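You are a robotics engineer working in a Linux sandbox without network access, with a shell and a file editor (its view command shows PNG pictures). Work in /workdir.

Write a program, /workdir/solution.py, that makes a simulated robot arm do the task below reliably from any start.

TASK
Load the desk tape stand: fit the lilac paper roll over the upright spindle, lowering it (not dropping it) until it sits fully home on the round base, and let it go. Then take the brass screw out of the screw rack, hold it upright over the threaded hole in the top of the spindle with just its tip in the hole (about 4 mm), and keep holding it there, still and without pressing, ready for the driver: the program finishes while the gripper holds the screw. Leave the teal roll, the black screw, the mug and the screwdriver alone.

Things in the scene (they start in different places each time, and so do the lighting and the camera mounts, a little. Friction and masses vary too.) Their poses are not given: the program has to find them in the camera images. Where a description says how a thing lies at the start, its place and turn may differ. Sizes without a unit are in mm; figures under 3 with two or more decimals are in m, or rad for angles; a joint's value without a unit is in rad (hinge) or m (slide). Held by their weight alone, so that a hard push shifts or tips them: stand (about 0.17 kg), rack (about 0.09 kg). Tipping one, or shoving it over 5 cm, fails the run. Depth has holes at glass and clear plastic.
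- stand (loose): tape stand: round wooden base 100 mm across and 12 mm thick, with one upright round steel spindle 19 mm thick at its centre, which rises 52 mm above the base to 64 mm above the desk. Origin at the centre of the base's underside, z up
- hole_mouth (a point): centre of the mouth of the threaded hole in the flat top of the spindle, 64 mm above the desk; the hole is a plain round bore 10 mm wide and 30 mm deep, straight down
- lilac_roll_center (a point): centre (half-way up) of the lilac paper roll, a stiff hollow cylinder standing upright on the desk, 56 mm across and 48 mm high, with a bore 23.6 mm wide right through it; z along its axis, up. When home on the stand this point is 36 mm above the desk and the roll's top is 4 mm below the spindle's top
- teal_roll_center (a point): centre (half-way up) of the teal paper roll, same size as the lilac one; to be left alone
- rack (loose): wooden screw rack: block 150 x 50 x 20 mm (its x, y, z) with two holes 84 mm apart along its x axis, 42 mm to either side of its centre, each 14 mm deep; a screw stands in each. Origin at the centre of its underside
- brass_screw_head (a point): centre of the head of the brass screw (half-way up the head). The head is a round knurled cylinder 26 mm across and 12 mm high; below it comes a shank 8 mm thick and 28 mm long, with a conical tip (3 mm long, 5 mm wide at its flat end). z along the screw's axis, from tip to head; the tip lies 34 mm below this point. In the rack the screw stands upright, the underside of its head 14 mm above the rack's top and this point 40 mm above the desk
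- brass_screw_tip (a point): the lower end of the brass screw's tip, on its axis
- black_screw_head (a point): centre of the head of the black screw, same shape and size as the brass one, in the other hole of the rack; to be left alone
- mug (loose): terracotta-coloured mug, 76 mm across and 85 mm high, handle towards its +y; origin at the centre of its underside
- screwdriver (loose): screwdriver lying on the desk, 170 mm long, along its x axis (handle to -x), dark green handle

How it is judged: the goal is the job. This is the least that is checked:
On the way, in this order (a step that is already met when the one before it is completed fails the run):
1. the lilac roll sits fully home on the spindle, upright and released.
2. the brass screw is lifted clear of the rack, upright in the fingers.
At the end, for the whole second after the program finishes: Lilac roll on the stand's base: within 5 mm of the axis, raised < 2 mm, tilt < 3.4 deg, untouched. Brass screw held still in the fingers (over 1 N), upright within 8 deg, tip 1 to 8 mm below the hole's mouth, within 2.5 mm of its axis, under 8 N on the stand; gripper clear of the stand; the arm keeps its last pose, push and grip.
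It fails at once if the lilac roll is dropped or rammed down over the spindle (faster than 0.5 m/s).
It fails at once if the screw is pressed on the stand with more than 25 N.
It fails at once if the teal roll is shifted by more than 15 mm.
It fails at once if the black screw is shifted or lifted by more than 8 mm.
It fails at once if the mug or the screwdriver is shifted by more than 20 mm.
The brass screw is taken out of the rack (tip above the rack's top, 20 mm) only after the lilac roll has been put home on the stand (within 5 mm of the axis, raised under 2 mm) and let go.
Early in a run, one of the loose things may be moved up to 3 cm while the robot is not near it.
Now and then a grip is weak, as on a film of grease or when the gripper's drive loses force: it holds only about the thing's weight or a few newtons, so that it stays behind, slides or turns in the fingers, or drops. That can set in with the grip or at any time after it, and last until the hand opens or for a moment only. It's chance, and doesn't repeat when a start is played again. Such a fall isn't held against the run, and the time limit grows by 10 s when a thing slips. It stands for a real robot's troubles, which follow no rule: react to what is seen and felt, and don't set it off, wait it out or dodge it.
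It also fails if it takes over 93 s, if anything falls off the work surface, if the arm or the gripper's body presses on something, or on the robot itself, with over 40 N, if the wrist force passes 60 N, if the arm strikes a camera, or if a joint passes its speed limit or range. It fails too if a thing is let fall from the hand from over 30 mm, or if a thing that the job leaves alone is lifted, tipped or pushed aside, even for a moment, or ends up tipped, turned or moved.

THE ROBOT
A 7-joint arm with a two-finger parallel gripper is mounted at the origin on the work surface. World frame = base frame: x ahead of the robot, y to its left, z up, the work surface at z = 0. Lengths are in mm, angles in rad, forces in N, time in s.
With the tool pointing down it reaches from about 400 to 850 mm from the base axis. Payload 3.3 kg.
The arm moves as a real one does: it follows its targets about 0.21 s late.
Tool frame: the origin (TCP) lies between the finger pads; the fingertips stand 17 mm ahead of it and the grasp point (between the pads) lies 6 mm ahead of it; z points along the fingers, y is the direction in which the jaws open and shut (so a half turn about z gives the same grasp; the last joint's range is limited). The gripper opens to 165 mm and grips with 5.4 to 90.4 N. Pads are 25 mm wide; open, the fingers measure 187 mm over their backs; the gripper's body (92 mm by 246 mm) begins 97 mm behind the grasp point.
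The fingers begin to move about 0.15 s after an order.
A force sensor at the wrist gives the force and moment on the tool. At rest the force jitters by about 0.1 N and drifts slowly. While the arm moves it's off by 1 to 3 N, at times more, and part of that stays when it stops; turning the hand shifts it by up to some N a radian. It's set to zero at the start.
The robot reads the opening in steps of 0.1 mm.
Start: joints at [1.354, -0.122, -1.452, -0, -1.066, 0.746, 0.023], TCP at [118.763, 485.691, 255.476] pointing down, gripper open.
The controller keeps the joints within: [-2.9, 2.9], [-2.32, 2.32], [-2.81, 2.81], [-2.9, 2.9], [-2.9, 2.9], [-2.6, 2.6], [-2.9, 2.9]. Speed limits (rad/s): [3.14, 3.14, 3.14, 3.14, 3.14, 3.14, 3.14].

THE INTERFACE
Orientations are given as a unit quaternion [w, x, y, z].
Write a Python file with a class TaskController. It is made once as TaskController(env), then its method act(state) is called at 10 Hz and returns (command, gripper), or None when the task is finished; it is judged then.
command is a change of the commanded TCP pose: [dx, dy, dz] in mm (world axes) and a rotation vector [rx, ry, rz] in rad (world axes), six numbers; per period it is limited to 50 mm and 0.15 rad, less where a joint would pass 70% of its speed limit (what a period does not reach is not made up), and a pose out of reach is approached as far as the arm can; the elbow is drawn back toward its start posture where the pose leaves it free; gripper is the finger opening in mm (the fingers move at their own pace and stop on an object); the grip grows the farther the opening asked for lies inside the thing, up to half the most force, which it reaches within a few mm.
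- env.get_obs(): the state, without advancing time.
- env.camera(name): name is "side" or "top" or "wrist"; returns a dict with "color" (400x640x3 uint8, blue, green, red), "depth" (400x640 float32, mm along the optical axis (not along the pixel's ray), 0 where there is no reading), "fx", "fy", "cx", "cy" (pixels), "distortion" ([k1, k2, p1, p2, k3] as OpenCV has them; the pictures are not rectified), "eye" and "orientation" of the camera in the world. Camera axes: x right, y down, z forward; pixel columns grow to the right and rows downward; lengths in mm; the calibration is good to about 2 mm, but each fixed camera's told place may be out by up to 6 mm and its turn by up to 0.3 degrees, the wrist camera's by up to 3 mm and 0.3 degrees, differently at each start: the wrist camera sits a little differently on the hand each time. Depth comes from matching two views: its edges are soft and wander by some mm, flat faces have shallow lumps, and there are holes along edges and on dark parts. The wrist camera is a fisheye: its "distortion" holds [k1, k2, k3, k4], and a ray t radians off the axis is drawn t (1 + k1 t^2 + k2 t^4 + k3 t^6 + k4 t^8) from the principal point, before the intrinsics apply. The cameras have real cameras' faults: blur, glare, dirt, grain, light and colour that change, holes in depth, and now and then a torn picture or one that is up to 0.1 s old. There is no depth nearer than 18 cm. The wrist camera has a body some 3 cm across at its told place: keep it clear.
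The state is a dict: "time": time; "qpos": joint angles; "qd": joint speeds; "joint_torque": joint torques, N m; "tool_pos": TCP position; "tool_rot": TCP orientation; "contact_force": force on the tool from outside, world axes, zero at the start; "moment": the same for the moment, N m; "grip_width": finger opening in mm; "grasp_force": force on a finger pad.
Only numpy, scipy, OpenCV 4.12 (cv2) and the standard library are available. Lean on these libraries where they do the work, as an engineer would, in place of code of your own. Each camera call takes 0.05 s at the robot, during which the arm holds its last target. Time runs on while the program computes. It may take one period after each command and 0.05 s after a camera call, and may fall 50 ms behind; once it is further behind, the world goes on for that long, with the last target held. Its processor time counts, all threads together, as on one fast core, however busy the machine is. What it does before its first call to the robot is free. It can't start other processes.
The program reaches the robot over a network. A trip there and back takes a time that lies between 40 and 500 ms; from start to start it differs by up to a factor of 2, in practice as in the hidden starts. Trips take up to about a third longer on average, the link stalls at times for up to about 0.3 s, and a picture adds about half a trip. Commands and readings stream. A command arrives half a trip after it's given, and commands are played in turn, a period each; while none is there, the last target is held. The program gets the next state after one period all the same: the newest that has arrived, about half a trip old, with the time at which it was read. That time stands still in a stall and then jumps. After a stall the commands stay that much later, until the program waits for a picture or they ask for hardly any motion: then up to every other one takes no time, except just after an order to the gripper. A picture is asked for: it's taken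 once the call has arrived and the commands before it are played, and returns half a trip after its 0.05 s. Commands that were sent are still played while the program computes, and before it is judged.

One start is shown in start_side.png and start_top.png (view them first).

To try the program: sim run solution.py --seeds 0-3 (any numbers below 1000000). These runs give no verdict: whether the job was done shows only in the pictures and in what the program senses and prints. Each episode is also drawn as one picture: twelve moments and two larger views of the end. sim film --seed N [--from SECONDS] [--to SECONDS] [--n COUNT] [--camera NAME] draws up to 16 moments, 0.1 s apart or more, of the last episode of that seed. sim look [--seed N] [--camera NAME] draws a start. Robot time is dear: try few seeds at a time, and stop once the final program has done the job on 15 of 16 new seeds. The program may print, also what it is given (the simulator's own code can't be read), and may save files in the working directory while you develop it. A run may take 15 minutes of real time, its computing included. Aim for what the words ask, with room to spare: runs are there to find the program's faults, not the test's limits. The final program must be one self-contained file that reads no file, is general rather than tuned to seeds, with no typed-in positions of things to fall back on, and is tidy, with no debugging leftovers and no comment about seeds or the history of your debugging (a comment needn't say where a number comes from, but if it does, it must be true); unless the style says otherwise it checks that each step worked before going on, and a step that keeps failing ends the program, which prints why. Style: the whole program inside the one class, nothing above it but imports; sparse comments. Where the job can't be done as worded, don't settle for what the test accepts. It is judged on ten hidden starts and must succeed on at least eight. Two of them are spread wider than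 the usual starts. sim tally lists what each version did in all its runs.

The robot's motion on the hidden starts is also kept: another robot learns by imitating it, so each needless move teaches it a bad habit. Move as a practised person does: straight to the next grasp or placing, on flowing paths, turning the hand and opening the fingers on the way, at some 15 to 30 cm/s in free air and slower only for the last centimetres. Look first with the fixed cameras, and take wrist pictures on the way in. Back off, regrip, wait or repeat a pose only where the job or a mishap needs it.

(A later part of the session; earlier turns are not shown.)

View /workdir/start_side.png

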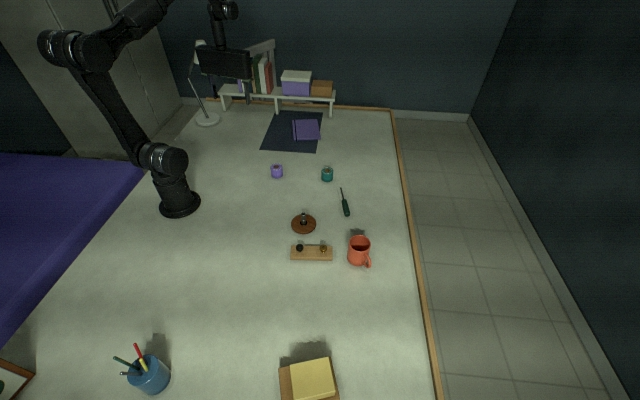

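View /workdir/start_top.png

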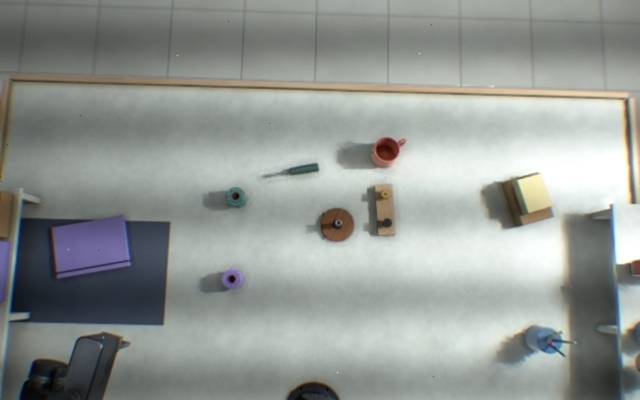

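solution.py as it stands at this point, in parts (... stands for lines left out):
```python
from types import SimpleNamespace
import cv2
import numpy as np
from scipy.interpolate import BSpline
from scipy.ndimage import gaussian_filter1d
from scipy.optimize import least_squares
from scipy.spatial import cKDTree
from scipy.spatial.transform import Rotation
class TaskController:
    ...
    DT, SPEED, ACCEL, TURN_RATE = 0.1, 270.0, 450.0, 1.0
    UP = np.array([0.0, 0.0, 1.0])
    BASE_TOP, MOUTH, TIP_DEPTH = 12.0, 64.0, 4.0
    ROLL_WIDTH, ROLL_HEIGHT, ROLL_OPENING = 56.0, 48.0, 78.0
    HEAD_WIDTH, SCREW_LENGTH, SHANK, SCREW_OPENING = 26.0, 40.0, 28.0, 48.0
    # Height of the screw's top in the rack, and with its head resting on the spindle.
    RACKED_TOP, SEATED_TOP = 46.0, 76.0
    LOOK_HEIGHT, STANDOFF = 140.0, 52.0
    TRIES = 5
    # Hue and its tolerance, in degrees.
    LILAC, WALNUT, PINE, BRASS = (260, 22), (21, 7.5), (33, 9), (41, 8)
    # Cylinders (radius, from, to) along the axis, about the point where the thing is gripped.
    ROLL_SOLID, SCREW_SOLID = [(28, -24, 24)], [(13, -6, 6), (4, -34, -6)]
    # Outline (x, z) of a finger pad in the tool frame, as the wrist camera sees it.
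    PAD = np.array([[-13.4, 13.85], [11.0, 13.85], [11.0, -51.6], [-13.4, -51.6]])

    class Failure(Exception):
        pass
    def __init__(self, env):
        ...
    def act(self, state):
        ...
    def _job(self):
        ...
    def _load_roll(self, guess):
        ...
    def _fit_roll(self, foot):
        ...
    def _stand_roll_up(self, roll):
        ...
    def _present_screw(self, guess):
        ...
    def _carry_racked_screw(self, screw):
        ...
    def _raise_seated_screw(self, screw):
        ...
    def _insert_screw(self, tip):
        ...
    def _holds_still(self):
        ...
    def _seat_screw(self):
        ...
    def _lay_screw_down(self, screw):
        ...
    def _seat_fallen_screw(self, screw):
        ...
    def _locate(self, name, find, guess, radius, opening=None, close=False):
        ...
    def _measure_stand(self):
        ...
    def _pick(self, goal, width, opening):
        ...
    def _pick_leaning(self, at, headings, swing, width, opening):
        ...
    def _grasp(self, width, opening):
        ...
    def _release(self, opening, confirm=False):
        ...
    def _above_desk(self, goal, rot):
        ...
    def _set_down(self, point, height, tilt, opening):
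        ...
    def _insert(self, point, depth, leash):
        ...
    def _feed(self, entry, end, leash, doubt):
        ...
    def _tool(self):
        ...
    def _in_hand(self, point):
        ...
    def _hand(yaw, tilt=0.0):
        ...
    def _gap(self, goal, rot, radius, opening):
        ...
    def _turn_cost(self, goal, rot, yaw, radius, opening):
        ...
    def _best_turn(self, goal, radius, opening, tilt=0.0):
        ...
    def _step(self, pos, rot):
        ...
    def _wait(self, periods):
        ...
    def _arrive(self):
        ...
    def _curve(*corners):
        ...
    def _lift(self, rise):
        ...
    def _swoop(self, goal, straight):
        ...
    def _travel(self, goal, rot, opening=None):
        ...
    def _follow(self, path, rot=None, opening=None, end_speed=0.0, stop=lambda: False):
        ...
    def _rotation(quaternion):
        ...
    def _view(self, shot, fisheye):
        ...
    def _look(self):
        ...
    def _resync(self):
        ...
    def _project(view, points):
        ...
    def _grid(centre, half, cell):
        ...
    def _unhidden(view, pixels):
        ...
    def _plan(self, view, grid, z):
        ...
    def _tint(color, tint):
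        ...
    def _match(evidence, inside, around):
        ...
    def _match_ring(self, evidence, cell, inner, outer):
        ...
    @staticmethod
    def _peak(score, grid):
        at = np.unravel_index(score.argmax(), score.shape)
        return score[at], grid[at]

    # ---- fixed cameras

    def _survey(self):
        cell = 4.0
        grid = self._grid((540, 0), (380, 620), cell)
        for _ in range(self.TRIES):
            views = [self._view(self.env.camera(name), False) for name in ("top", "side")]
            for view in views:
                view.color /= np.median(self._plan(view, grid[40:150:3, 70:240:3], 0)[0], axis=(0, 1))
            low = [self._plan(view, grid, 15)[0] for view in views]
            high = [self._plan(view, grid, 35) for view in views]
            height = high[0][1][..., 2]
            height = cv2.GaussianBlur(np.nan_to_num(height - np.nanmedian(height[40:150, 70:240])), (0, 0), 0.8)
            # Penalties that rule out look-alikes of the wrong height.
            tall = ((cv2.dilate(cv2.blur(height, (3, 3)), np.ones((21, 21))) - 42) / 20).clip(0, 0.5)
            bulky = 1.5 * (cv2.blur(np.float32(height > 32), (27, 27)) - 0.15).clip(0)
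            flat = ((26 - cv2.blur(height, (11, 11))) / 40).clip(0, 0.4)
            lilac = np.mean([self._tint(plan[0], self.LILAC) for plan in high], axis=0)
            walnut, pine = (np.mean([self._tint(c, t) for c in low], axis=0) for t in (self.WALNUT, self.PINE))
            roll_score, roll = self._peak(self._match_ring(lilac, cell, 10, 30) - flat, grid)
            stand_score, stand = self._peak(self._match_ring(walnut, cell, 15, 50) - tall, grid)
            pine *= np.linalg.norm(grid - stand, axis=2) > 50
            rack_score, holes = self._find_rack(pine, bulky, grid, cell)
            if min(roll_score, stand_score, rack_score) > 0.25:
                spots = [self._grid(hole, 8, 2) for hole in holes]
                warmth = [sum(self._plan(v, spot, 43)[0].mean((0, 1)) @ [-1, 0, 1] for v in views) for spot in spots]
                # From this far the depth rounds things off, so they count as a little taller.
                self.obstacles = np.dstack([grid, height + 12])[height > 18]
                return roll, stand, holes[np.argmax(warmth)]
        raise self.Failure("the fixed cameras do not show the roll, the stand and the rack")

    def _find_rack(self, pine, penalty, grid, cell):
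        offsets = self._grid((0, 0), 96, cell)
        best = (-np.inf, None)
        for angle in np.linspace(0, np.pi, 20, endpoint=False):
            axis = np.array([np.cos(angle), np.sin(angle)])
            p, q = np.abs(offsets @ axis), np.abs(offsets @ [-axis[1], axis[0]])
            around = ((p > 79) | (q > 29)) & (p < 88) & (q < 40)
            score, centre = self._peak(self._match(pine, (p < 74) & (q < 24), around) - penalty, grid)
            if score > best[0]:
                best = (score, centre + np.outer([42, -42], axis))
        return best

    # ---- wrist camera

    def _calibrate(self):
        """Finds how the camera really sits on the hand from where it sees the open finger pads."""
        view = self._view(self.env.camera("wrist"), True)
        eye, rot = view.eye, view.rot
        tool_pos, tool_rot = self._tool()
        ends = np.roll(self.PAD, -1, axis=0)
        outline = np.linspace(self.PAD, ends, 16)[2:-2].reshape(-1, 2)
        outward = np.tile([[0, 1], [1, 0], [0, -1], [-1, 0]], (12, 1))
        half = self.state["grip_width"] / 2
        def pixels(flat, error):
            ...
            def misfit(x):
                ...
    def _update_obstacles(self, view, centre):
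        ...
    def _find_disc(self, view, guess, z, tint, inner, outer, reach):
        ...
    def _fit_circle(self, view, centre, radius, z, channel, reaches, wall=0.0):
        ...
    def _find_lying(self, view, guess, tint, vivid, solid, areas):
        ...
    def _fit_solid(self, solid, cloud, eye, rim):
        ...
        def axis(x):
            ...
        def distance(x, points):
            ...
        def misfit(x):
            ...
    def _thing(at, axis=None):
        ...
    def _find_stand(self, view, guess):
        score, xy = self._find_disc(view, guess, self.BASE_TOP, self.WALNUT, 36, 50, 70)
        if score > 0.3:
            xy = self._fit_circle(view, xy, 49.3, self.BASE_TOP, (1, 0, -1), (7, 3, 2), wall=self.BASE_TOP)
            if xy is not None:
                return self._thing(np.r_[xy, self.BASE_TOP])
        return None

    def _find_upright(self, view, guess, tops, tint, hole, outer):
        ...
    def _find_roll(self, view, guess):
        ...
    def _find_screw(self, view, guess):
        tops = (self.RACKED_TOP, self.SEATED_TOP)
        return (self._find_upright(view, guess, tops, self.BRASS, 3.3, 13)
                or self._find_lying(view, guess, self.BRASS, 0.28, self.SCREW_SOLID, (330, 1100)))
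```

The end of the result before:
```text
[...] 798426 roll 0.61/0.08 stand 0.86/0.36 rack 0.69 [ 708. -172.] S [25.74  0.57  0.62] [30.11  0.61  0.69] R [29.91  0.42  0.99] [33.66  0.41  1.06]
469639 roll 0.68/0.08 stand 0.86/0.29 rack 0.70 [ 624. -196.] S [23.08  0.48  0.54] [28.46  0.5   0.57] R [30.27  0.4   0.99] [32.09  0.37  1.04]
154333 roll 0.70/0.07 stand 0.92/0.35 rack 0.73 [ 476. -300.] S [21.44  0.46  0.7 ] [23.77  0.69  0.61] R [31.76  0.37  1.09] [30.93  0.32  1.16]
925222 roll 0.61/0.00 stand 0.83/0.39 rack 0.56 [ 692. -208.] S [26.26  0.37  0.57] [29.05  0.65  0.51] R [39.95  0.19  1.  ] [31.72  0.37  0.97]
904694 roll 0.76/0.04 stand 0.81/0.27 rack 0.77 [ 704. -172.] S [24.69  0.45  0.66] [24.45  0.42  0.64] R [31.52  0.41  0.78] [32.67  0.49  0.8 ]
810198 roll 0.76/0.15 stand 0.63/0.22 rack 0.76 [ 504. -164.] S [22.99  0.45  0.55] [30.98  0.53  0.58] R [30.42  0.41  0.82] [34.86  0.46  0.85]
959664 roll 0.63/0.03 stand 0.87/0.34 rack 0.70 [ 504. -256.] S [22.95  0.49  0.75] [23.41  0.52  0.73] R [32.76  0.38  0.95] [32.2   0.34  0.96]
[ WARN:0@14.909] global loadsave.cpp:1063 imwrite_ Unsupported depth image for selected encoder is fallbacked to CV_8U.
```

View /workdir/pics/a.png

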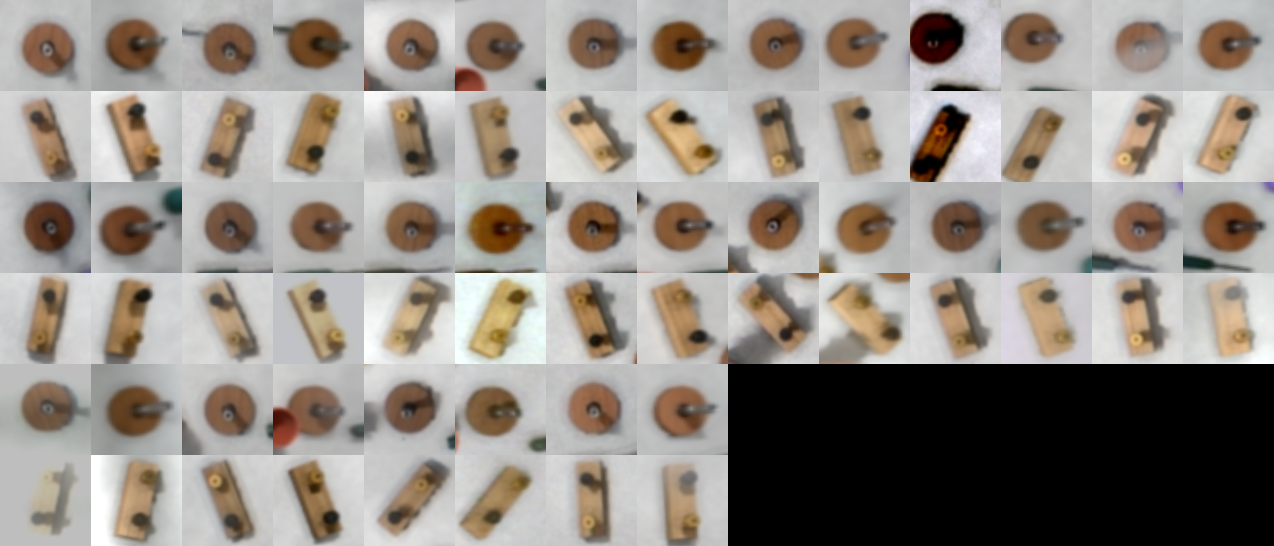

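```bash
cd /workdir && python - <<'EOF'
import pickle,numpy as np,cv2
S=pickle.load(open('starts.pkl','rb'))
T=[]
for f,p in S:
    print(f[-10:-4],*[np.percentile(p[k]['color'].mean(2),[0.2,2,10,50,90,99.5]).round() for k in p])
    if '159231' in f or '925222' in f: T.append(np.hstack([p['top']['color'],p['side']['color']]))
log,pics,_,_=pickle.load(open('data/run_22151159231.pkl','rb')); W=[c['color'] for n,c,_ in pics if n=='wrist']
T.append(np.hstack(W[1:3])); cv2.imwrite('pics/a.png',np.vstack(T))
EOF
```

View /workdir/pics/a.png

```text
340815 [ 23.  52.  91. 162. 234. 252.] [  0.   1.  27.  49. 136. 164.]
890719 [ 14.  23.  41. 111. 154. 169.] [  0.   0.   6.  18.  93. 103.]
377425 [  2.  22.  42. 112. 164. 199.] [ 15.  36.  73. 130. 247. 255.]
180268 [ 17.  45.  75. 144. 221. 241.] [  0.   1.  12.  27.  93. 103.]
494105 [ 27.  46.  70. 148. 203. 226.] [ 26.  38.  63. 124. 223. 242.]
159231 [ 0.  0.  0. 14. 27. 34.] [ 14.  24.  44. 103. 187. 249.]
036216 [ 32.  49.  86. 157. 213. 241.] [ 11.  20.  31. 105. 166. 187.]
821106 [  0.   0.   3.  73. 115. 134.] [  0.   0.  21.  51. 160. 222.]
941981 [ 18.  40.  57. 133. 197. 229.] [  9.  31.  75. 109. 255. 255.]
006218 [ 10.  29.  61. 110. 178. 206.] [ 0.  0.  0. 29. 79. 96.]
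259477 [  0.  12.  36.  84. 124. 145.] [  5.  18.  30.  84. 173. 193.]
798426 [  0.   0.   3.  99. 143. 169.] [  3.   9.  16.  94. 242. 254.]
469639 [ 16.  39.  74. 143. 206. 230.] [ 25.  36.  49.  95. 235. 252.]
154333 [ 17.  46.  87. 161. 226. 250.] [  0.   1.   6.  30.  78. 100.]
925222 [ 67.  92. 131. 224. 255. 255.] [  0.  14.  36.  78. 164. 209.]
904694 [ 11.  36.  71. 146. 202. 223.] [  0.   8.  31.  62. 145. 159.]
810198 [ 20.  38.  74. 148. 200. 238.] [  6.  18.  34.  90. 172. 238.]
959664 [ 26.  48.  82. 146. 207. 230.] [  0.  16.  51.  98. 202. 218.]
```

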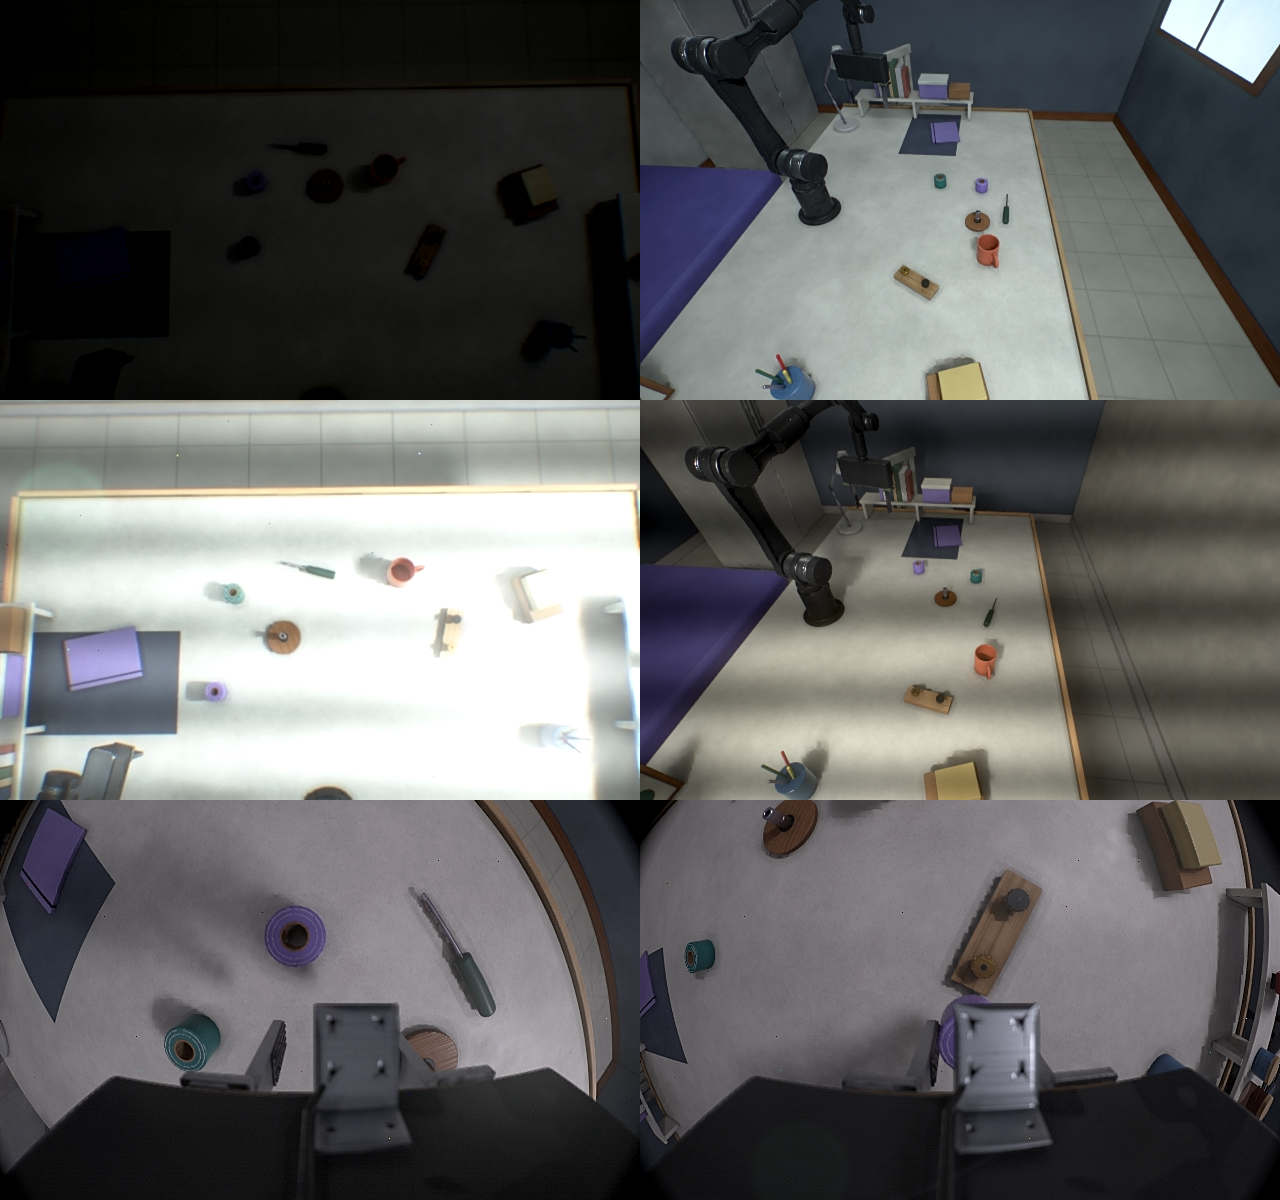

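```bash
cd /workdir && cat > st.py <<'EOF'
import pickle,glob,numpy as np,cv2,sys,importlib
T=importlib.import_module(sys.argv[1]).TaskController
np.set_printoptions(precision=2,suppress=True,linewidth=200)
rng=np.random.default_rng(0)
def deg(c,mode):
    c=dict(c); im=c['color'].astype('f4'); d=np.percentile(im.mean(2),85)
    if mode=='dark' and d>60: im=im/d*46-22+rng.normal(0,.6,im.shape)
    if mode=='dim' and d>90: im=im/d*95-30+rng.normal(0,1,im.shape)
    if mode=='over': im=im/d*300+35
    c['color']=im.clip(0,255).round().astype('u1'); return c
class E:
    def __init__(s,p): s.p=p
    def camera(s,n): return s.p[n]
    def get_obs(s): return s.o
if __name__=='__main__':
  class C(T):
    TRIES=1
    def _peak(s,score,grid):
        r=T._peak(score,grid); far=np.linalg.norm(grid-r[1],axis=2)>110
        s.pk.append((r[0],np.where(far,score,-1).max())); return r
  S=pickle.load(open('starts.pkl','rb'))
  def run(p,a,b):
    c=C(E({'top':deg(p['top'],a),'side':deg(p['side'],b)})); c.pk=[]
    try: r=c._survey()
    except T.Failure: r=None
    k=np.array(c.pk); return r,np.r_[k[0],k[1],k[2:].max(0)]
  ref=[run(p,'','')[0] for f,p in S]
  i=[i for i,(f,p) in enumerate(S) if '159231' in f][0]; print(ref[i]); ref[i]=([664,164],[650,10],[400,-245])
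  for a,b in (('',''),('dark',''),('','dark'),('over',''),('','over'),('dim','dim'),('dark','dark'),('over','over'),('dark','over')):
    out=[run(p,a,b) for f,p in S]; k=np.array([o[1] for o in out])
    bad=[(j,None if o[0] is None else np.linalg.norm(np.array(o[0])-r,axis=1).round()) for j,(o,r) in enumerate(zip(out,ref)) if o[0] is None or np.linalg.norm(np.array(o[0])-r,axis=1).max()>35]
    print(a or '-',b or '-','min',k[:,::2].min(0),'margin',(k[:,::2]-k[:,1::2]).min(0),len(bad),bad[:5])
EOF
python st.py solution; python - <<'EOF'
import pickle,numpy as np
for f,p in pickle.load(open('/workdir/starts.pkl','rb')):
    pics=pickle.load(open('/workdir/'+f,'rb'))[1]
    print(f[-10:-4],[int(np.median(c['color'][20:190,150:490])) for n,c,_ in pics if n=='wrist'])
EOF
```

```text
(array([664., 164.]), array([ 428., -300.]), array([ 512.98, -343.94]))
- - min [0.54 0.29 0.28] margin [0.5  0.09 0.01] 1 [(5, array([  0., 381., 150.]))]
dark - min [0.42 0.29 0.28] margin [0.3  0.   0.01] 2 [(5, array([  0., 381., 150.])), (9, array([  4., 248.,   4.]))]
- dark min [0.54 0.32 0.26] margin [0.42 0.   0.09] 2 [(5, array([  0., 375., 145.])), (11, array([  0., 152.,  21.]))]
over - min [0.41 0.28 0.27] margin [0.41 0.09 0.01] 2 [(5, array([  4., 382., 298.])), (9, array([ 0.,  4., 89.]))]
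- over min [0.45 0.25 0.39] margin [0.44 0.09 0.11] 1 [(5, array([  0., 140.,  48.]))]
dim dim min [0.45 0.28 0.27] margin [0.44 0.1  0.02] 2 [(5, array([  0., 379., 300.])), (7, array([  0., 300.,  41.]))]
dark dark min [0.42 0.21 0.18] margin [0.24 0.01 0.03] 18 [(0, array([  9., 295.,  16.])), (1, array([  6., 378., 110.])), (2, array([  0., 224., 102.])), (3, None), (4, array([  4., 270.,  89.]))]
over over min [0.23 0.26 0.22] margin [0.21 0.08 0.03] 5 [(5, array([  4., 142.,  48.])), (9, array([ 4.,  0., 97.])), (12, array([  0.,   4., 120.])), (13, None), (14, None)]
dark over min [0.4  0.22 0.37] margin [0.29 0.01 0.11] 5 [(3, array([  6.,   4., 421.])), (5, array([  0., 140.,  48.])), (9, array([  4.,   8., 259.])), (12, array([  0., 394.,   6.])), (16, None)]
340815 [71, 73, 71, 71, 69, 72, 76, 69]
890719 [202, 207, 215, 218, 216, 209, 213, 208, 210, 218, 210, 225, 213]
377425 [187, 185, 177, 180, 183, 183, 182]
180268 [140, 135, 134, 129, 133]
494105 [112, 103, 114, 109, 110]
159231 [126, 129, 127, 123, 129, 127]
036216 [251, 253, 251, 248, 244, 244, 244, 244]
821106 [80, 78, 71, 72, 75, 73, 74, 74]
941981 [75, 77, 72, 76, 71]
006218 [220, 226, 210, 220, 200]
259477 [201, 211, 201, 193, 190, 195]
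798426 [223, 216, 208, 208, 208]
469639 [156, 147, 145, 144, 149]
154333 [225, 219, 204, 224, 201]
925222 [225, 229, 217, 209, 201]
904694 [208, 229, 229, 230, 225, 222, 206]
810198 [101, 97, 106, 92, 97]
959664 [187, 186, 190, 187, 174]
```

```bash
cd /workdir && python - <<'EOF'
s=open('solution.py').read()
def rep(a,b):
    global s
    assert s.count(a)==1,a
    s=s.replace(a,b)
rep("""    # Hue and its tolerance, in degrees.
    LILAC, WALNUT, PINE, BRASS = (260, 22), (21, 7.5), (33, 9), (41, 8)
""","""    # Hue and its tolerance, in degrees. Exposure shifts the hues of wood and brass, so WARM spans them all.
    LILAC, WARM, BRASS = (260, 22), (24, 25), (41, 8)
""")
rep("""            walnut, pine = (np.mean([self._tint(c, t) for c in low], axis=0) for t in (self.WALNUT, self.PINE))
""","""            wood = np.mean([self._tint(color, self.WARM) for color in low], axis=0)
""")
rep("self._match_ring(walnut, cell","self._match_ring(wood, cell")
rep("            pine *= np","            wood *= np")
rep("self._find_rack(pine, bulky","self._find_rack(wood, bulky")
rep("def _find_rack(self, pine,","def _find_rack(self, wood,")
rep("self._match(pine,","self._match(wood,")
rep("self.BASE_TOP, self.WALNUT,","self.BASE_TOP, self.WARM,")
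rep("tops, self.BRASS, 3.3","tops, self.WARM, 3.3")
open('s2.py','w').write(s)
EOF
python st.py s2
```

```text
(array([664., 164.]), array([652., -28.]), array([ 422.58, -288.93]))
- - min [0.54 0.46 0.54] margin [0.5  0.   0.22] 1 [(5, array([ 0., 38., 49.]))]
dark - min [0.42 0.46 0.4 ] margin [0.3  0.   0.08] 3 [(5, array([ 0., 38., 49.])), (8, array([  0., 315., 216.])), (12, array([  0., 362., 118.]))]
- dark min [0.54 0.44 0.46] margin [0.42 0.   0.08] 5 [(1, array([  0., 381., 284.])), (3, array([  0., 214., 291.])), (5, array([  0., 375., 359.])), (11, array([  0., 149.,  25.])), (14, array([  4., 484., 253.]))]
over - min [0.41 0.52 0.5 ] margin [0.41 0.05 0.2 ] 2 [(5, array([ 4., 38., 48.])), (14, array([ 12.,   0., 259.]))]
- over min [0.45 0.48 0.47] margin [0.44 0.02 0.05] 1 [(5, array([ 0., 38., 49.]))]
dim dim min [0.45 0.48 0.43] margin [0.44 0.01 0.07] 2 [(5, array([  0., 375., 359.])), (7, array([  0., 304., 130.]))]
dark dark min [0.42 0.4  0.37] margin [0.24 0.02 0.01] 11 [(1, array([  6., 378., 225.])), (2, array([  0., 224., 266.])), (3, array([  4., 210., 291.])), (5, array([  0., 375., 359.])), (7, array([  0., 304., 124.]))]
over over min [0.23 0.54 0.45] margin [0.21 0.06 0.15] 4 [(5, array([ 4., 38., 48.])), (8, array([  4.,   0., 261.])), (13, array([  8.,   4., 208.])), (14, None)]
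dark over min [0.4  0.47 0.42] margin [0.29 0.02 0.1 ] 2 [(3, array([  6.,   8., 429.])), (5, array([ 0., 38., 49.]))]
```

```bash
cd /workdir && sed -i 's/ref\[i\]=(\[664,164\],\[650,10\],\[400,-245\])/ref[i]=([664,164],[652,-28],[422,-289])/' st.py && cat > st2.py <<'EOF'
from st import *
class C(T):
    TRIES=1
    def _match_ring(s,e,*a): s.e=e.copy(); return T._match_ring(s,e,*a)
    def _peak(s,score,grid):
        r=T._peak(score,grid); far=np.linalg.norm(grid-r[1],axis=2)>110
        s.pk.append((round(float(r[0]),2),r[1],*T._peak(np.where(far,score,-1),grid))); s.sc.append(score); return r
S=pickle.load(open('starts.pkl','rb')); R=[]
for j,a,b in ((5,'',''),(0,'',''),(8,'dark',''),(3,'','dark'),(14,'over',''),(7,'dim','dim')):
    p=S[j][1]; c=C(E({'top':deg(p['top'],a),'side':deg(p['side'],b)})); c.pk=[]; c.sc=[]; c._survey(); print(c.pk[1])
    R.append(np.hstack([c.e[::-1,::-1],c.sc[1][::-1,::-1]]))
cv2.imwrite('pics/a.png',(np.vstack([np.hstack(R[i:i+2]) for i in(0,2,4)]).clip(0,1)*255).astype('u1'))
EOF
python st2.py s2
```

View /workdir/pics/a.png

```text
(0.46, array([652., -28.]), np.float64(0.45879964235079773), array([ 432., -292.]))
(0.83, array([548.,  56.]), np.float64(0.48390552401542664), array([ 392., -192.]))
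(0.52, array([ 492., -236.]), np.float64(0.496883749961853), array([632.,  40.]))
(0.59, array([ 492., -132.]), np.float64(0.5828667879104614), array([556.,  76.]))
(0.85, array([504., 124.]), np.float64(0.37455457557482036), array([ 692., -212.]))
(0.48, array([ 488., -140.]), np.float64(0.4752420485019684), array([500., 144.]))
```

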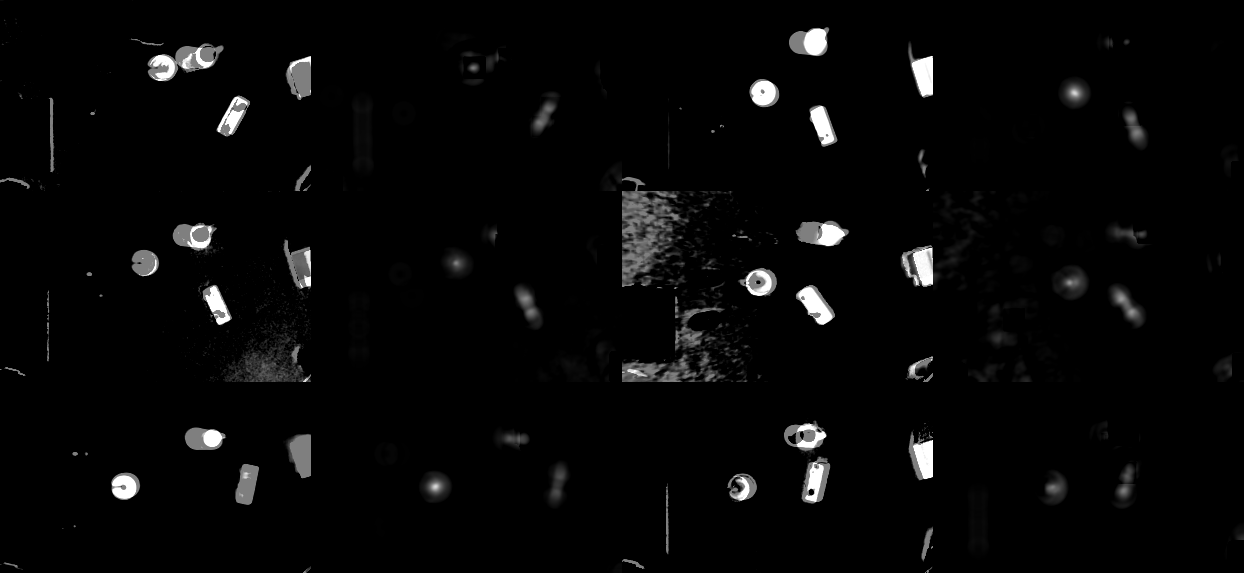

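```bash
cd /workdir && python - <<'EOF'
s=open('s2.py').read()
i=s.index("    def _survey(self):"); j=s.index("    # ---- wrist camera")
s=s[:i]+'''    def _survey(self):
        cell = 4.0
        grid = self._grid((540, 0), (380, 620), cell)
        for _ in range(self.TRIES):
            views = [self._view(self.env.camera(name), False) for name in ("top", "side")]
            trust = []
            for view in views:
                desk = np.median(self._plan(view, grid[40:150:3, 70:240:3], 0)[0], axis=(0, 1))
                view.color /= desk
                trust.append(np.interp(desk.mean(), (20, 90, 230, 255), (0.15, 1, 1, 0.3)))
            low, high = ([self._plan(view, grid, z) for view in views] for z in (15, 35))
            lilac = np.average([self._tint(plan[0], self.LILAC) for plan in high], 0, trust)
            wood = np.average([self._tint(plan[0], self.WARM) for plan in low], 0, trust)
            height = high[0][1][..., 2]
            height = cv2.GaussianBlur(np.nan_to_num(height - np.nanmedian(height[40:150, 70:240])), (0, 0), 0.8)
            # Penalties that rule out look-alikes of the wrong height.
            bulky = 2 * (cv2.blur(np.float32(height > 32), (27, 27)) - 0.12).clip(0)
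            flat = ((26 - cv2.blur(height, (11, 11))) / 40).clip(0, 0.4)
            roll_score, roll = self._peak(self._match_ring(lilac, cell, 10, 30) - flat, grid)
            (stand_score, stand), (rack_score, holes) = self._find_woodwork(wood, bulky, grid, cell)
            if min(roll_score, stand_score, rack_score) > 0.25:
                glow = [np.dot(trust, [self._plan(view, self._grid(hole, 8, 2), 43)[0].mean((0, 1)) for view in views])
                        @ [-1, 0, 1.5] for hole in holes]
                # From this far the depth rounds things off, so they count as a little taller.
                self.obstacles = np.dstack([grid, height + 12])[height > 18]
                return roll, stand, holes[np.argmax(glow)]
        raise self.Failure("the fixed cameras do not show the roll, the stand and the rack")

    def _find_woodwork(self, wood, penalty, grid, cell):
        """The stand and the rack's holes, chosen as a pair because either can pass for the other."""
        offsets = self._grid((0, 0), 96, cell)
        axes = np.array([[np.cos(angle), np.sin(angle)] for angle in np.linspace(0, np.pi, 20, endpoint=False)])
        bars = []
        for axis in axes:
            p, q = np.abs(offsets @ axis), np.abs(offsets @ [-axis[1], axis[0]])
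            bars.append(self._match(wood, (p < 74) & (q < 24), ((p > 79) | (q > 29)) & (p < 88) & (q < 40)))
        bar, disc = np.max(bars, 0) - penalty, self._match_ring(wood, cell, 15, 50) - penalty
        both = np.dstack([grid, axes[np.argmax(bars, 0)]])

        def best(score, apart_from):
            return self._peak(score - (np.linalg.norm(grid - apart_from[1][:2], axis=2) < 80), both)

        stand, rack = self._peak(disc, both), self._peak(bar, both)
        stand, rack = max((stand, best(bar, stand)), (best(disc, rack), rack), key=lambda pair: pair[0][0] + pair[1][0])
        return (stand[0], stand[1][:2]), (rack[0], rack[1][:2] + np.outer([42, -42], rack[1][2:]))

'''+s[j:]
open('s3.py','w').write(s)
t=open('st.py').read()
t=t.replace("far=np.linalg.norm(grid-r[1],axis=2)>110","far=np.linalg.norm(grid[...,:2]-r[1][:2],axis=2)>110")
t=t.replace("    k=np.array(c.pk); return r,np.r_[k[0],k[1],k[2:].max(0)]","    k=np.array(c.pk); return r,np.r_[k[0],k[4],k[3]]")
open('st.py','w').write(t)
EOF
python st.py s3
```

```text
(array([660., 156.]), array([648., -24.]), array([ 418.58, -288.93]))
- - min [0.48 0.69 0.61] margin [0.48 0.14 0.06] 0 []
dark - min [0.38 0.71 0.56] margin [0.35 0.18 0.04] 0 []
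- dark min [0.6  0.55 0.48] margin [0.6  0.01 0.08] 1 [(14, array([  9., 392.,   4.]))]
over - min [0.34 0.74 0.58] margin [0.31 0.17 0.08] 1 [(14, array([ 24.,   0., 259.]))]
- over min [0.47 0.75 0.55] margin [0.46 0.17 0.04] 0 []
dim dim min [0.49 0.46 0.36] margin [0.45 0.11 0.01] 0 []
dark dark min [0.42 0.26 0.36] margin [0.23 0.   0.01] 7 [(1, array([  6., 378., 296.])), (3, array([  4., 349.,  21.])), (7, array([  0., 324., 126.])), (9, array([  9., 233.,  12.])), (12, array([  0., 366., 106.]))]
over over min [0.23 0.67 0.41] margin [0.21 0.16 0.  ] 3 [(8, array([  4.,   0., 261.])), (13, array([  8.,   4., 208.])), (14, None)]
dark over min [0.3  0.57 0.46] margin [0.28 0.03 0.04] 3 [(3, array([  6.,   8., 427.])), (9, array([ 16.,  16., 405.])), (13, array([ 20.,   0., 211.]))]
```

```bash
cd /workdir && cat > st3.py <<'EOF'
from st import *
import collections,time
from types import SimpleNamespace
res=collections.defaultdict(list)
class C(T):
    def _find_disc(s,*a): r=T._find_disc(s,*a); s.sc=max(s.sc,r[0]); return r
for f in sorted(glob.glob('data/run_*.pkl')+glob.glob('old/run_*.pkl')):
    log,pics,ev,m=pickle.load(open(f,'rb'))
    for mode in ('','dim','dark','over'):
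        e=E({'wrist':deg(pics[0][1],mode)}); c=C(e); c.state=pics[0][2]; c._calibrate()
        res['cal',mode].append(np.abs(c.mount_error-m)[:3].max())
        for k,i,r in ev:
            if k not in('_find_roll','_find_stand','_find_screw') or r is None or not hasattr(r,'axis'): continue
            if r.axis is not None and mode: continue
            e.p={'wrist':deg(pics[i][1],mode)}; e.o=c.state=pics[i][2]; c.pos,c.rot=c._tool(); c.mount_error=m; c.sc=0
            g=c._look()
            try:
                while 1: next(g)
            except StopIteration as x: v=x.value
            o=getattr(c,k)(v,r.at[:2]+[6,-8])
            d=np.nan if o is None else np.linalg.norm(o.at-r.at)
            res[k+('' if r.axis is None else 'L'),mode].append(d); res['sc'+k,mode].append(c.sc) if r.axis is None else 0
            if not mode and not d<1: print(f,k,i,r,o)
for k in sorted(res):
    a=np.array(res[k])
    if k[0].startswith('sc'): continue
    print(k,'n',len(a),'miss',np.isnan(a).sum(),'>1mm',(a>1).sum(),'med %.2f max %.1f'%(np.nanmedian(a),np.nanmax(a)),'minsc',np.sort(res.get(('sc'+k[0],k[1]),[0]))[:3])
EOF
(python st3.py solution > o1.txt 2>&1 &  python st3.py s3 > o2.txt 2>&1; wait); cat o1.txt; echo; cat o2.txt
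```

```text
/workdir/st3.py:27: RuntimeWarning: All-NaN slice encountered
  print(k,'n',len(a),'miss',np.isnan(a).sum(),'>1mm',(a>1).sum(),'med %.2f max %.1f'%(np.nanmedian(a),np.nanmax(a)),'minsc',np.sort(res.get(('sc'+k[0],k[1]),[0]))[:3])
old/run_18792664997.pkl _find_screw 10 namespace(at=array([509.74,  61.23,  22.89]), axis=array([0.18, 0.72, 0.67])) namespace(at=array([508.42,  58.96,  22.81]), axis=array([0.22, 0.87, 0.45]))
old/run_18792664997.pkl _find_screw 11 namespace(at=array([577.6 , 280.78,  41.16]), axis=array([-0.65, -0.75,  0.12])) namespace(at=array([507.11,  61.31,  24.84]), axis=array([0.14, 0.71, 0.69]))
old/run_18792664997.pkl _find_screw 14 namespace(at=array([505.78,  61.37,  20.76]), axis=array([0.19, 0.78, 0.59])) namespace(at=array([504.04,  61.09,  23.37]), axis=array([-0.07, -0.76, -0.65]))
old/run_19100366635.pkl _find_screw 6 namespace(at=array([596.45,  13.25,  20.78]), axis=array([ 0.86, -0.02,  0.51]), sure=np.False_) namespace(at=array([595.18,  12.76,   5.86]), axis=array([-0.02,  0.01, -1.  ]))
old/run_19100366635.pkl _find_screw 7 namespace(at=array([596.76,  13.87,  20.93]), axis=array([0.1 , 0.82, 0.57]), sure=np.False_) namespace(at=array([595.27,  12.85,   5.77]), axis=array([-0.04,  0.  , -1.  ]))
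old/run_19100366635.pkl _find_screw 8 namespace(at=array([596.98,  13.94,  20.78]), axis=array([0.07, 0.79, 0.61]), sure=np.False_) namespace(at=array([595.26,  12.78,   5.58]), axis=array([ 0.01, -0.01, -1.  ]))
old/run_19100366635.pkl _find_screw 9 namespace(at=array([597.22,  13.12,  21.15]), axis=array([ 0.62, -0.5 ,  0.6 ]), sure=np.False_) namespace(at=array([595.29,  12.77,   5.91]), axis=array([-0.02, -0.  , -1.  ]))
old/run_19100366635.pkl _find_screw 10 namespace(at=array([597.31,  13.41,  21.04]), axis=array([ 0.66, -0.39,  0.64]), sure=np.False_) namespace(at=array([595.21,  12.65,   5.44]), axis=array([ 0.01,  0.01, -1.  ]))
old/run_19102815893.pkl _find_screw 7 namespace(at=array([586.6 ,  10.43,  23.82]), axis=array([0.54, 0.61, 0.58]), sure=np.False_) namespace(at=array([585.69,   8.7 ,   6.48]), axis=array([-0.05, -0.  , -1.  ]))
old/run_19102815893.pkl _find_screw 8 namespace(at=array([586.46,   9.13,   9.64]), axis=array([0.61, 0.59, 0.52]), sure=np.False_) namespace(at=array([585.87,   8.63,   6.57]), axis=array([-0.04, -0.01, -1.  ]))
old/run_19102815893.pkl _find_screw 9 namespace(at=array([586.39,  11.43,  24.15]), axis=array([0.6 , 0.56, 0.56]), sure=np.False_) namespace(at=array([585.87,   8.53,   6.29]), axis=array([ 0.01,  0.02, -1.  ]))
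old/run_19102815893.pkl _find_screw 10 namespace(at=array([586.19,  11.15,  23.87]), axis=array([0.52, 0.44, 0.73]), sure=np.False_) namespace(at=array([585.66,   8.41,   6.01]), axis=array([-0.02, -0.01, -1.  ]))
old/run_19102815893.pkl _find_screw 11 namespace(at=array([586.16,  11.42,  23.78]), axis=array([0.56, 0.61, 0.56]), sure=np.False_) namespace(at=array([585.77,   8.69,   6.22]), axis=array([-0.02,  0.01, -1.  ]))
old/run_19227958478.pkl _find_roll 4 namespace(at=array([565.94, 345.35,  48.  ]), axis=None, sure=True) None
old/run_19227958478.pkl _find_roll 5 namespace(at=array([568.74, 343.86,  48.  ]), axis=None, sure=True) namespace(at=array([569.21, 345.57,  26.59]), axis=array([ 0.89, -0.45, -0.  ]))
old/run_19516987728.pkl _find_screw 8 namespace(at=array([616.42, -11.85,   8.84]), axis=array([0.44, 0.89, 0.14]), sure=np.False_) None
old/run_19516987728.pkl _find_screw 9 namespace(at=array([615.32, -14.75,  12.13]), axis=array([-0.9 , -0.12,  0.42]), sure=np.False_) namespace(at=array([617.93, -10.95,  10.63]), axis=array([ 0.24,  0.51, -0.82]))
old/run_19516987728.pkl _find_screw 10 namespace(at=array([617.91, -11.52,   8.57]), axis=array([0.2 , 0.96, 0.19]), sure=np.False_) namespace(at=array([617.61, -11.6 ,  10.06]), axis=array([ 0.22,  0.6 , -0.77]))
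old/run_19516987728.pkl _find_screw 11 namespace(at=array([616.97, -13.31,  11.15]), axis=array([ 0.11,  0.26, -0.96]), sure=np.False_) namespace(at=array([617.61, -10.65,  10.75]), axis=array([ 0.21,  0.51, -0.84]))
old/run_19516987728.pkl _find_screw 12 namespace(at=array([616.39, -12.61,  23.82]), axis=array([ 0.04,  0.4 , -0.91]), sure=np.False_) namespace(at=array([617.5 , -10.6 ,  11.43]), axis=array([ 0.2 ,  0.49, -0.85]))
old/run_19516987728.pkl _find_screw 13 namespace(at=array([618.44, -11.71,   9.5 ]), axis=array([0.23, 0.95, 0.2 ]), sure=np.False_) namespace(at=array([617.6 , -11.55,  10.17]), axis=array([ 0.09,  0.56, -0.82]))
old/run_19516987728.pkl _find_screw 14 namespace(at=array([618.18, -11.01,   8.29]), axis=array([0.31, 0.94, 0.17]), sure=np.False_) namespace(at=array([617.95, -11.93,   8.76]), axis=array([ 0.39,  0.84, -0.37]))
old/run_19663987150.pkl _find_roll 4 namespace(at=array([551.38, 336.58,  26.4 ]), axis=array([ 0.31, -0.95,  0.01]), sure=np.True_) None
('_find_roll', '') n 35 miss 1 >1mm 1 med 0.01 max 21.5 minsc [0.58 0.7  0.72]
('_find_roll', 'dark') n 35 miss 2 >1mm 0 med 0.11 max 0.4 minsc [0.58 0.7  0.72]
('_find_roll', 'dim') n 35 miss 1 >1mm 1 med 0.07 max 21.7 minsc [0.58 0.71 0.72]
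('_find_roll', 'over') n 35 miss 20 >1mm 0 med 0.02 max 0.0 minsc [0.15 0.15 0.15]
('_find_rollL', '') n 1 miss 1 >1mm 0 med nan max nan minsc [0]
('_find_screw', '') n 28 miss 0 >1mm 0 med 0.01 max 0.0 minsc [0.89 0.92 0.97]
('_find_screw', 'dark') n 28 miss 12 >1mm 0 med 0.04 max 0.1 minsc [0.16 0.16 0.16]
('_find_screw', 'dim') n 28 miss 0 >1mm 0 med 0.02 max 0.1 minsc [0.59 0.62 0.89]
('_find_screw', 'over') n 28 miss 10 >1mm 0 med 0.03 max 0.1 minsc [0.2 0.2 0.3]
('_find_screwL', '') n 31 miss 1 >1mm 19 med 2.70 max 231.1 minsc [0]
('_find_stand', '') n 46 miss 0 >1mm 0 med 0.03 max 0.1 minsc [0.62 0.62 0.7 ]
('_find_stand', 'dark') n 46 miss 33 >1mm 3 med 0.77 max 1.3 minsc [0.08 0.08 0.08]
('_find_stand', 'dim') n 46 miss 1 >1mm 0 med 0.27 max 0.9 minsc [0.18 0.46 0.51]
('_find_stand', 'over') n 46 miss 2 >1mm 0 med 0.21 max 0.6 minsc [0.1  0.11 0.36]
('cal', '') n 33 miss 0 >1mm 0 med 0.15 max 0.2 minsc [0]
('cal', 'dark') n 33 miss 0 >1mm 30 med 4.30 max 7.7 minsc [0]
('cal', 'dim') n 33 miss 0 >1mm 0 med 0.35 max 0.8 minsc [0]
('cal', 'over') n 33 miss 0 >1mm 0 med 0.22 max 0.4 minsc [0]

/workdir/st3.py:27: RuntimeWarning: All-NaN slice encountered
  print(k,'n',len(a),'miss',np.isnan(a).sum(),'>1mm',(a>1).sum(),'med %.2f max %.1f'%(np.nanmedian(a),np.nanmax(a)),'minsc',np.sort(res.get(('sc'+k[0],k[1]),[0]))[:3])
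data/run_20552890719.pkl _find_screw 7 namespace(at=array([605.05, -55.94,  12.16]), axis=array([ 0.49,  0.87, -0.01])) namespace(at=array([ 735.73, -144.64,   76.  ]), axis=None)
data/run_20552890719.pkl _find_screw 8 namespace(at=array([671.27, -49.86,  11.38]), axis=array([-0.38, -0.92, -0.03])) namespace(at=array([ 723.07, -178.18,   76.  ]), axis=None)
old/run_18792664997.pkl _find_screw 10 namespace(at=array([509.74,  61.23,  22.89]), axis=array([0.18, 0.72, 0.67])) namespace(at=array([508.42,  58.96,  22.81]), axis=array([0.22, 0.87, 0.45]))
old/run_18792664997.pkl _find_screw 11 namespace(at=array([577.6 , 280.78,  41.16]), axis=array([-0.65, -0.75,  0.12])) namespace(at=array([572.63, 278.37,  46.  ]), axis=None)
old/run_18792664997.pkl _find_screw 14 namespace(at=array([505.78,  61.37,  20.76]), axis=array([0.19, 0.78, 0.59])) namespace(at=array([504.04,  61.09,  23.37]), axis=array([-0.07, -0.76, -0.65]))
old/run_19100366635.pkl _find_screw 6 namespace(at=array([596.45,  13.25,  20.78]), axis=array([ 0.86, -0.02,  0.51]), sure=np.False_) namespace(at=array([595.18,  12.76,   5.86]), axis=array([-0.02,  0.01, -1.  ]))
old/run_19100366635.pkl _find_screw 7 namespace(at=array([596.76,  13.87,  20.93]), axis=array([0.1 , 0.82, 0.57]), sure=np.False_) namespace(at=array([595.27,  12.85,   5.77]), axis=array([-0.04,  0.  , -1.  ]))
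old/run_19100366635.pkl _find_screw 8 namespace(at=array([596.98,  13.94,  20.78]), axis=array([0.07, 0.79, 0.61]), sure=np.False_) namespace(at=array([595.26,  12.78,   5.58]), axis=array([ 0.01, -0.01, -1.  ]))
old/run_19100366635.pkl _find_screw 9 namespace(at=array([597.22,  13.12,  21.15]), axis=array([ 0.62, -0.5 ,  0.6 ]), sure=np.False_) namespace(at=array([595.29,  12.77,   5.91]), axis=array([-0.02, -0.  , -1.  ]))
old/run_19100366635.pkl _find_screw 10 namespace(at=array([597.31,  13.41,  21.04]), axis=array([ 0.66, -0.39,  0.64]), sure=np.False_) namespace(at=array([595.21,  12.65,   5.44]), axis=array([ 0.01,  0.01, -1.  ]))
old/run_19102815893.pkl _find_screw 7 namespace(at=array([586.6 ,  10.43,  23.82]), axis=array([0.54, 0.61, 0.58]), sure=np.False_) namespace(at=array([585.69,   8.7 ,   6.48]), axis=array([-0.05, -0.  , -1.  ]))
old/run_19102815893.pkl _find_screw 8 namespace(at=array([586.46,   9.13,   9.64]), axis=array([0.61, 0.59, 0.52]), sure=np.False_) namespace(at=array([585.87,   8.63,   6.57]), axis=array([-0.04, -0.01, -1.  ]))
old/run_19102815893.pkl _find_screw 9 namespace(at=array([586.39,  11.43,  24.15]), axis=array([0.6 , 0.56, 0.56]), sure=np.False_) namespace(at=array([585.87,   8.53,   6.29]), axis=array([ 0.01,  0.02, -1.  ]))
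old/run_19102815893.pkl _find_screw 10 namespace(at=array([586.19,  11.15,  23.87]), axis=array([0.52, 0.44, 0.73]), sure=np.False_) namespace(at=array([585.66,   8.41,   6.01]), axis=array([-0.02, -0.01, -1.  ]))
old/run_19102815893.pkl _find_screw 11 namespace(at=array([586.16,  11.42,  23.78]), axis=array([0.56, 0.61, 0.56]), sure=np.False_) namespace(at=array([585.77,   8.69,   6.22]), axis=array([-0.02,  0.01, -1.  ]))
old/run_19227958478.pkl _find_roll 4 namespace(at=array([565.94, 345.35,  48.  ]), axis=None, sure=True) None
old/run_19227958478.pkl _find_roll 5 namespace(at=array([568.74, 343.86,  48.  ]), axis=None, sure=True) namespace(at=array([569.21, 345.57,  26.59]), axis=array([ 0.89, -0.45, -0.  ]))
old/run_19516987728.pkl _find_screw 8 namespace(at=array([616.42, -11.85,   8.84]), axis=array([0.44, 0.89, 0.14]), sure=np.False_) None
old/run_19516987728.pkl _find_screw 9 namespace(at=array([615.32, -14.75,  12.13]), axis=array([-0.9 , -0.12,  0.42]), sure=np.False_) namespace(at=array([617.93, -10.95,  10.63]), axis=array([ 0.24,  0.51, -0.82]))
old/run_19516987728.pkl _find_screw 10 namespace(at=array([617.91, -11.52,   8.57]), axis=array([0.2 , 0.96, 0.19]), sure=np.False_) namespace(at=array([617.61, -11.6 ,  10.06]), axis=array([ 0.22,  0.6 , -0.77]))
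old/run_19516987728.pkl _find_screw 11 namespace(at=array([616.97, -13.31,  11.15]), axis=array([ 0.11,  0.26, -0.96]), sure=np.False_) namespace(at=array([617.61, -10.65,  10.75]), axis=array([ 0.21,  0.51, -0.84]))
old/run_19516987728.pkl _find_screw 12 namespace(at=array([616.39, -12.61,  23.82]), axis=array([ 0.04,  0.4 , -0.91]), sure=np.False_) namespace(at=array([617.5 , -10.6 ,  11.43]), axis=array([ 0.2 ,  0.49, -0.85]))
old/run_19516987728.pkl _find_screw 13 namespace(at=array([618.44, -11.71,   9.5 ]), axis=array([0.23, 0.95, 0.2 ]), sure=np.False_) namespace(at=array([617.6 , -11.55,  10.17]), axis=array([ 0.09,  0.56, -0.82]))
old/run_19516987728.pkl _find_screw 14 namespace(at=array([618.18, -11.01,   8.29]), axis=array([0.31, 0.94, 0.17]), sure=np.False_) namespace(at=array([617.95, -11.93,   8.76]), axis=array([ 0.39,  0.84, -0.37]))
old/run_19663987150.pkl _find_roll 4 namespace(at=array([551.38, 336.58,  26.4 ]), axis=array([ 0.31, -0.95,  0.01]), sure=np.True_) None
('_find_roll', '') n 35 miss 1 >1mm 1 med 0.01 max 21.5 minsc [0.58 0.7  0.72]
('_find_roll', 'dark') n 35 miss 2 >1mm 0 med 0.11 max 0.4 minsc [0.58 0.7  0.72]
('_find_roll', 'dim') n 35 miss 1 >1mm 1 med 0.07 max 21.7 minsc [0.58 0.71 0.72]
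('_find_roll', 'over') n 35 miss 20 >1mm 0 med 0.02 max 0.0 minsc [0.15 0.15 0.15]
('_find_rollL', '') n 1 miss 1 >1mm 0 med nan max nan minsc [0]
('_find_screw', '') n 28 miss 0 >1mm 0 med 0.01 max 0.0 minsc [0.96 0.96 0.96]
('_find_screw', 'dark') n 28 miss 1 >1mm 0 med 0.04 max 0.1 minsc [0.67 0.97 0.97]
('_find_screw', 'dim') n 28 miss 0 >1mm 0 med 0.02 max 0.1 minsc [0.96 0.96 0.96]
('_find_screw', 'over') n 28 miss 0 >1mm 0 med 0.06 max 0.3 minsc [0.51 0.53 0.53]
('_find_screwL', '') n 31 miss 1 >1mm 21 med 3.16 max 170.4 minsc [0]
('_find_stand', '') n 46 miss 0 >1mm 0 med 0.03 max 0.1 minsc [0.62 0.64 0.71]
('_find_stand', 'dark') n 46 miss 2 >1mm 22 med 0.99 max 2.4 minsc [0.2  0.32 0.34]
('_find_stand', 'dim') n 46 miss 0 >1mm 0 med 0.28 max 0.9 minsc [0.56 0.56 0.61]
('_find_stand', 'over') n 46 miss 0 >1mm 0 med 0.23 max 0.6 minsc [0.58 0.62 0.69]
('cal', '') n 33 miss 0 >1mm 0 med 0.15 max 0.2 minsc [0]
('cal', 'dark') n 33 miss 0 >1mm 30 med 4.30 max 7.7 minsc [0]
('cal', 'dim') n 33 miss 0 >1mm 0 med 0.35 max 0.8 minsc [0]
('cal', 'over') n 33 miss 0 >1mm 0 med 0.22 max 0.4 minsc [0]
```

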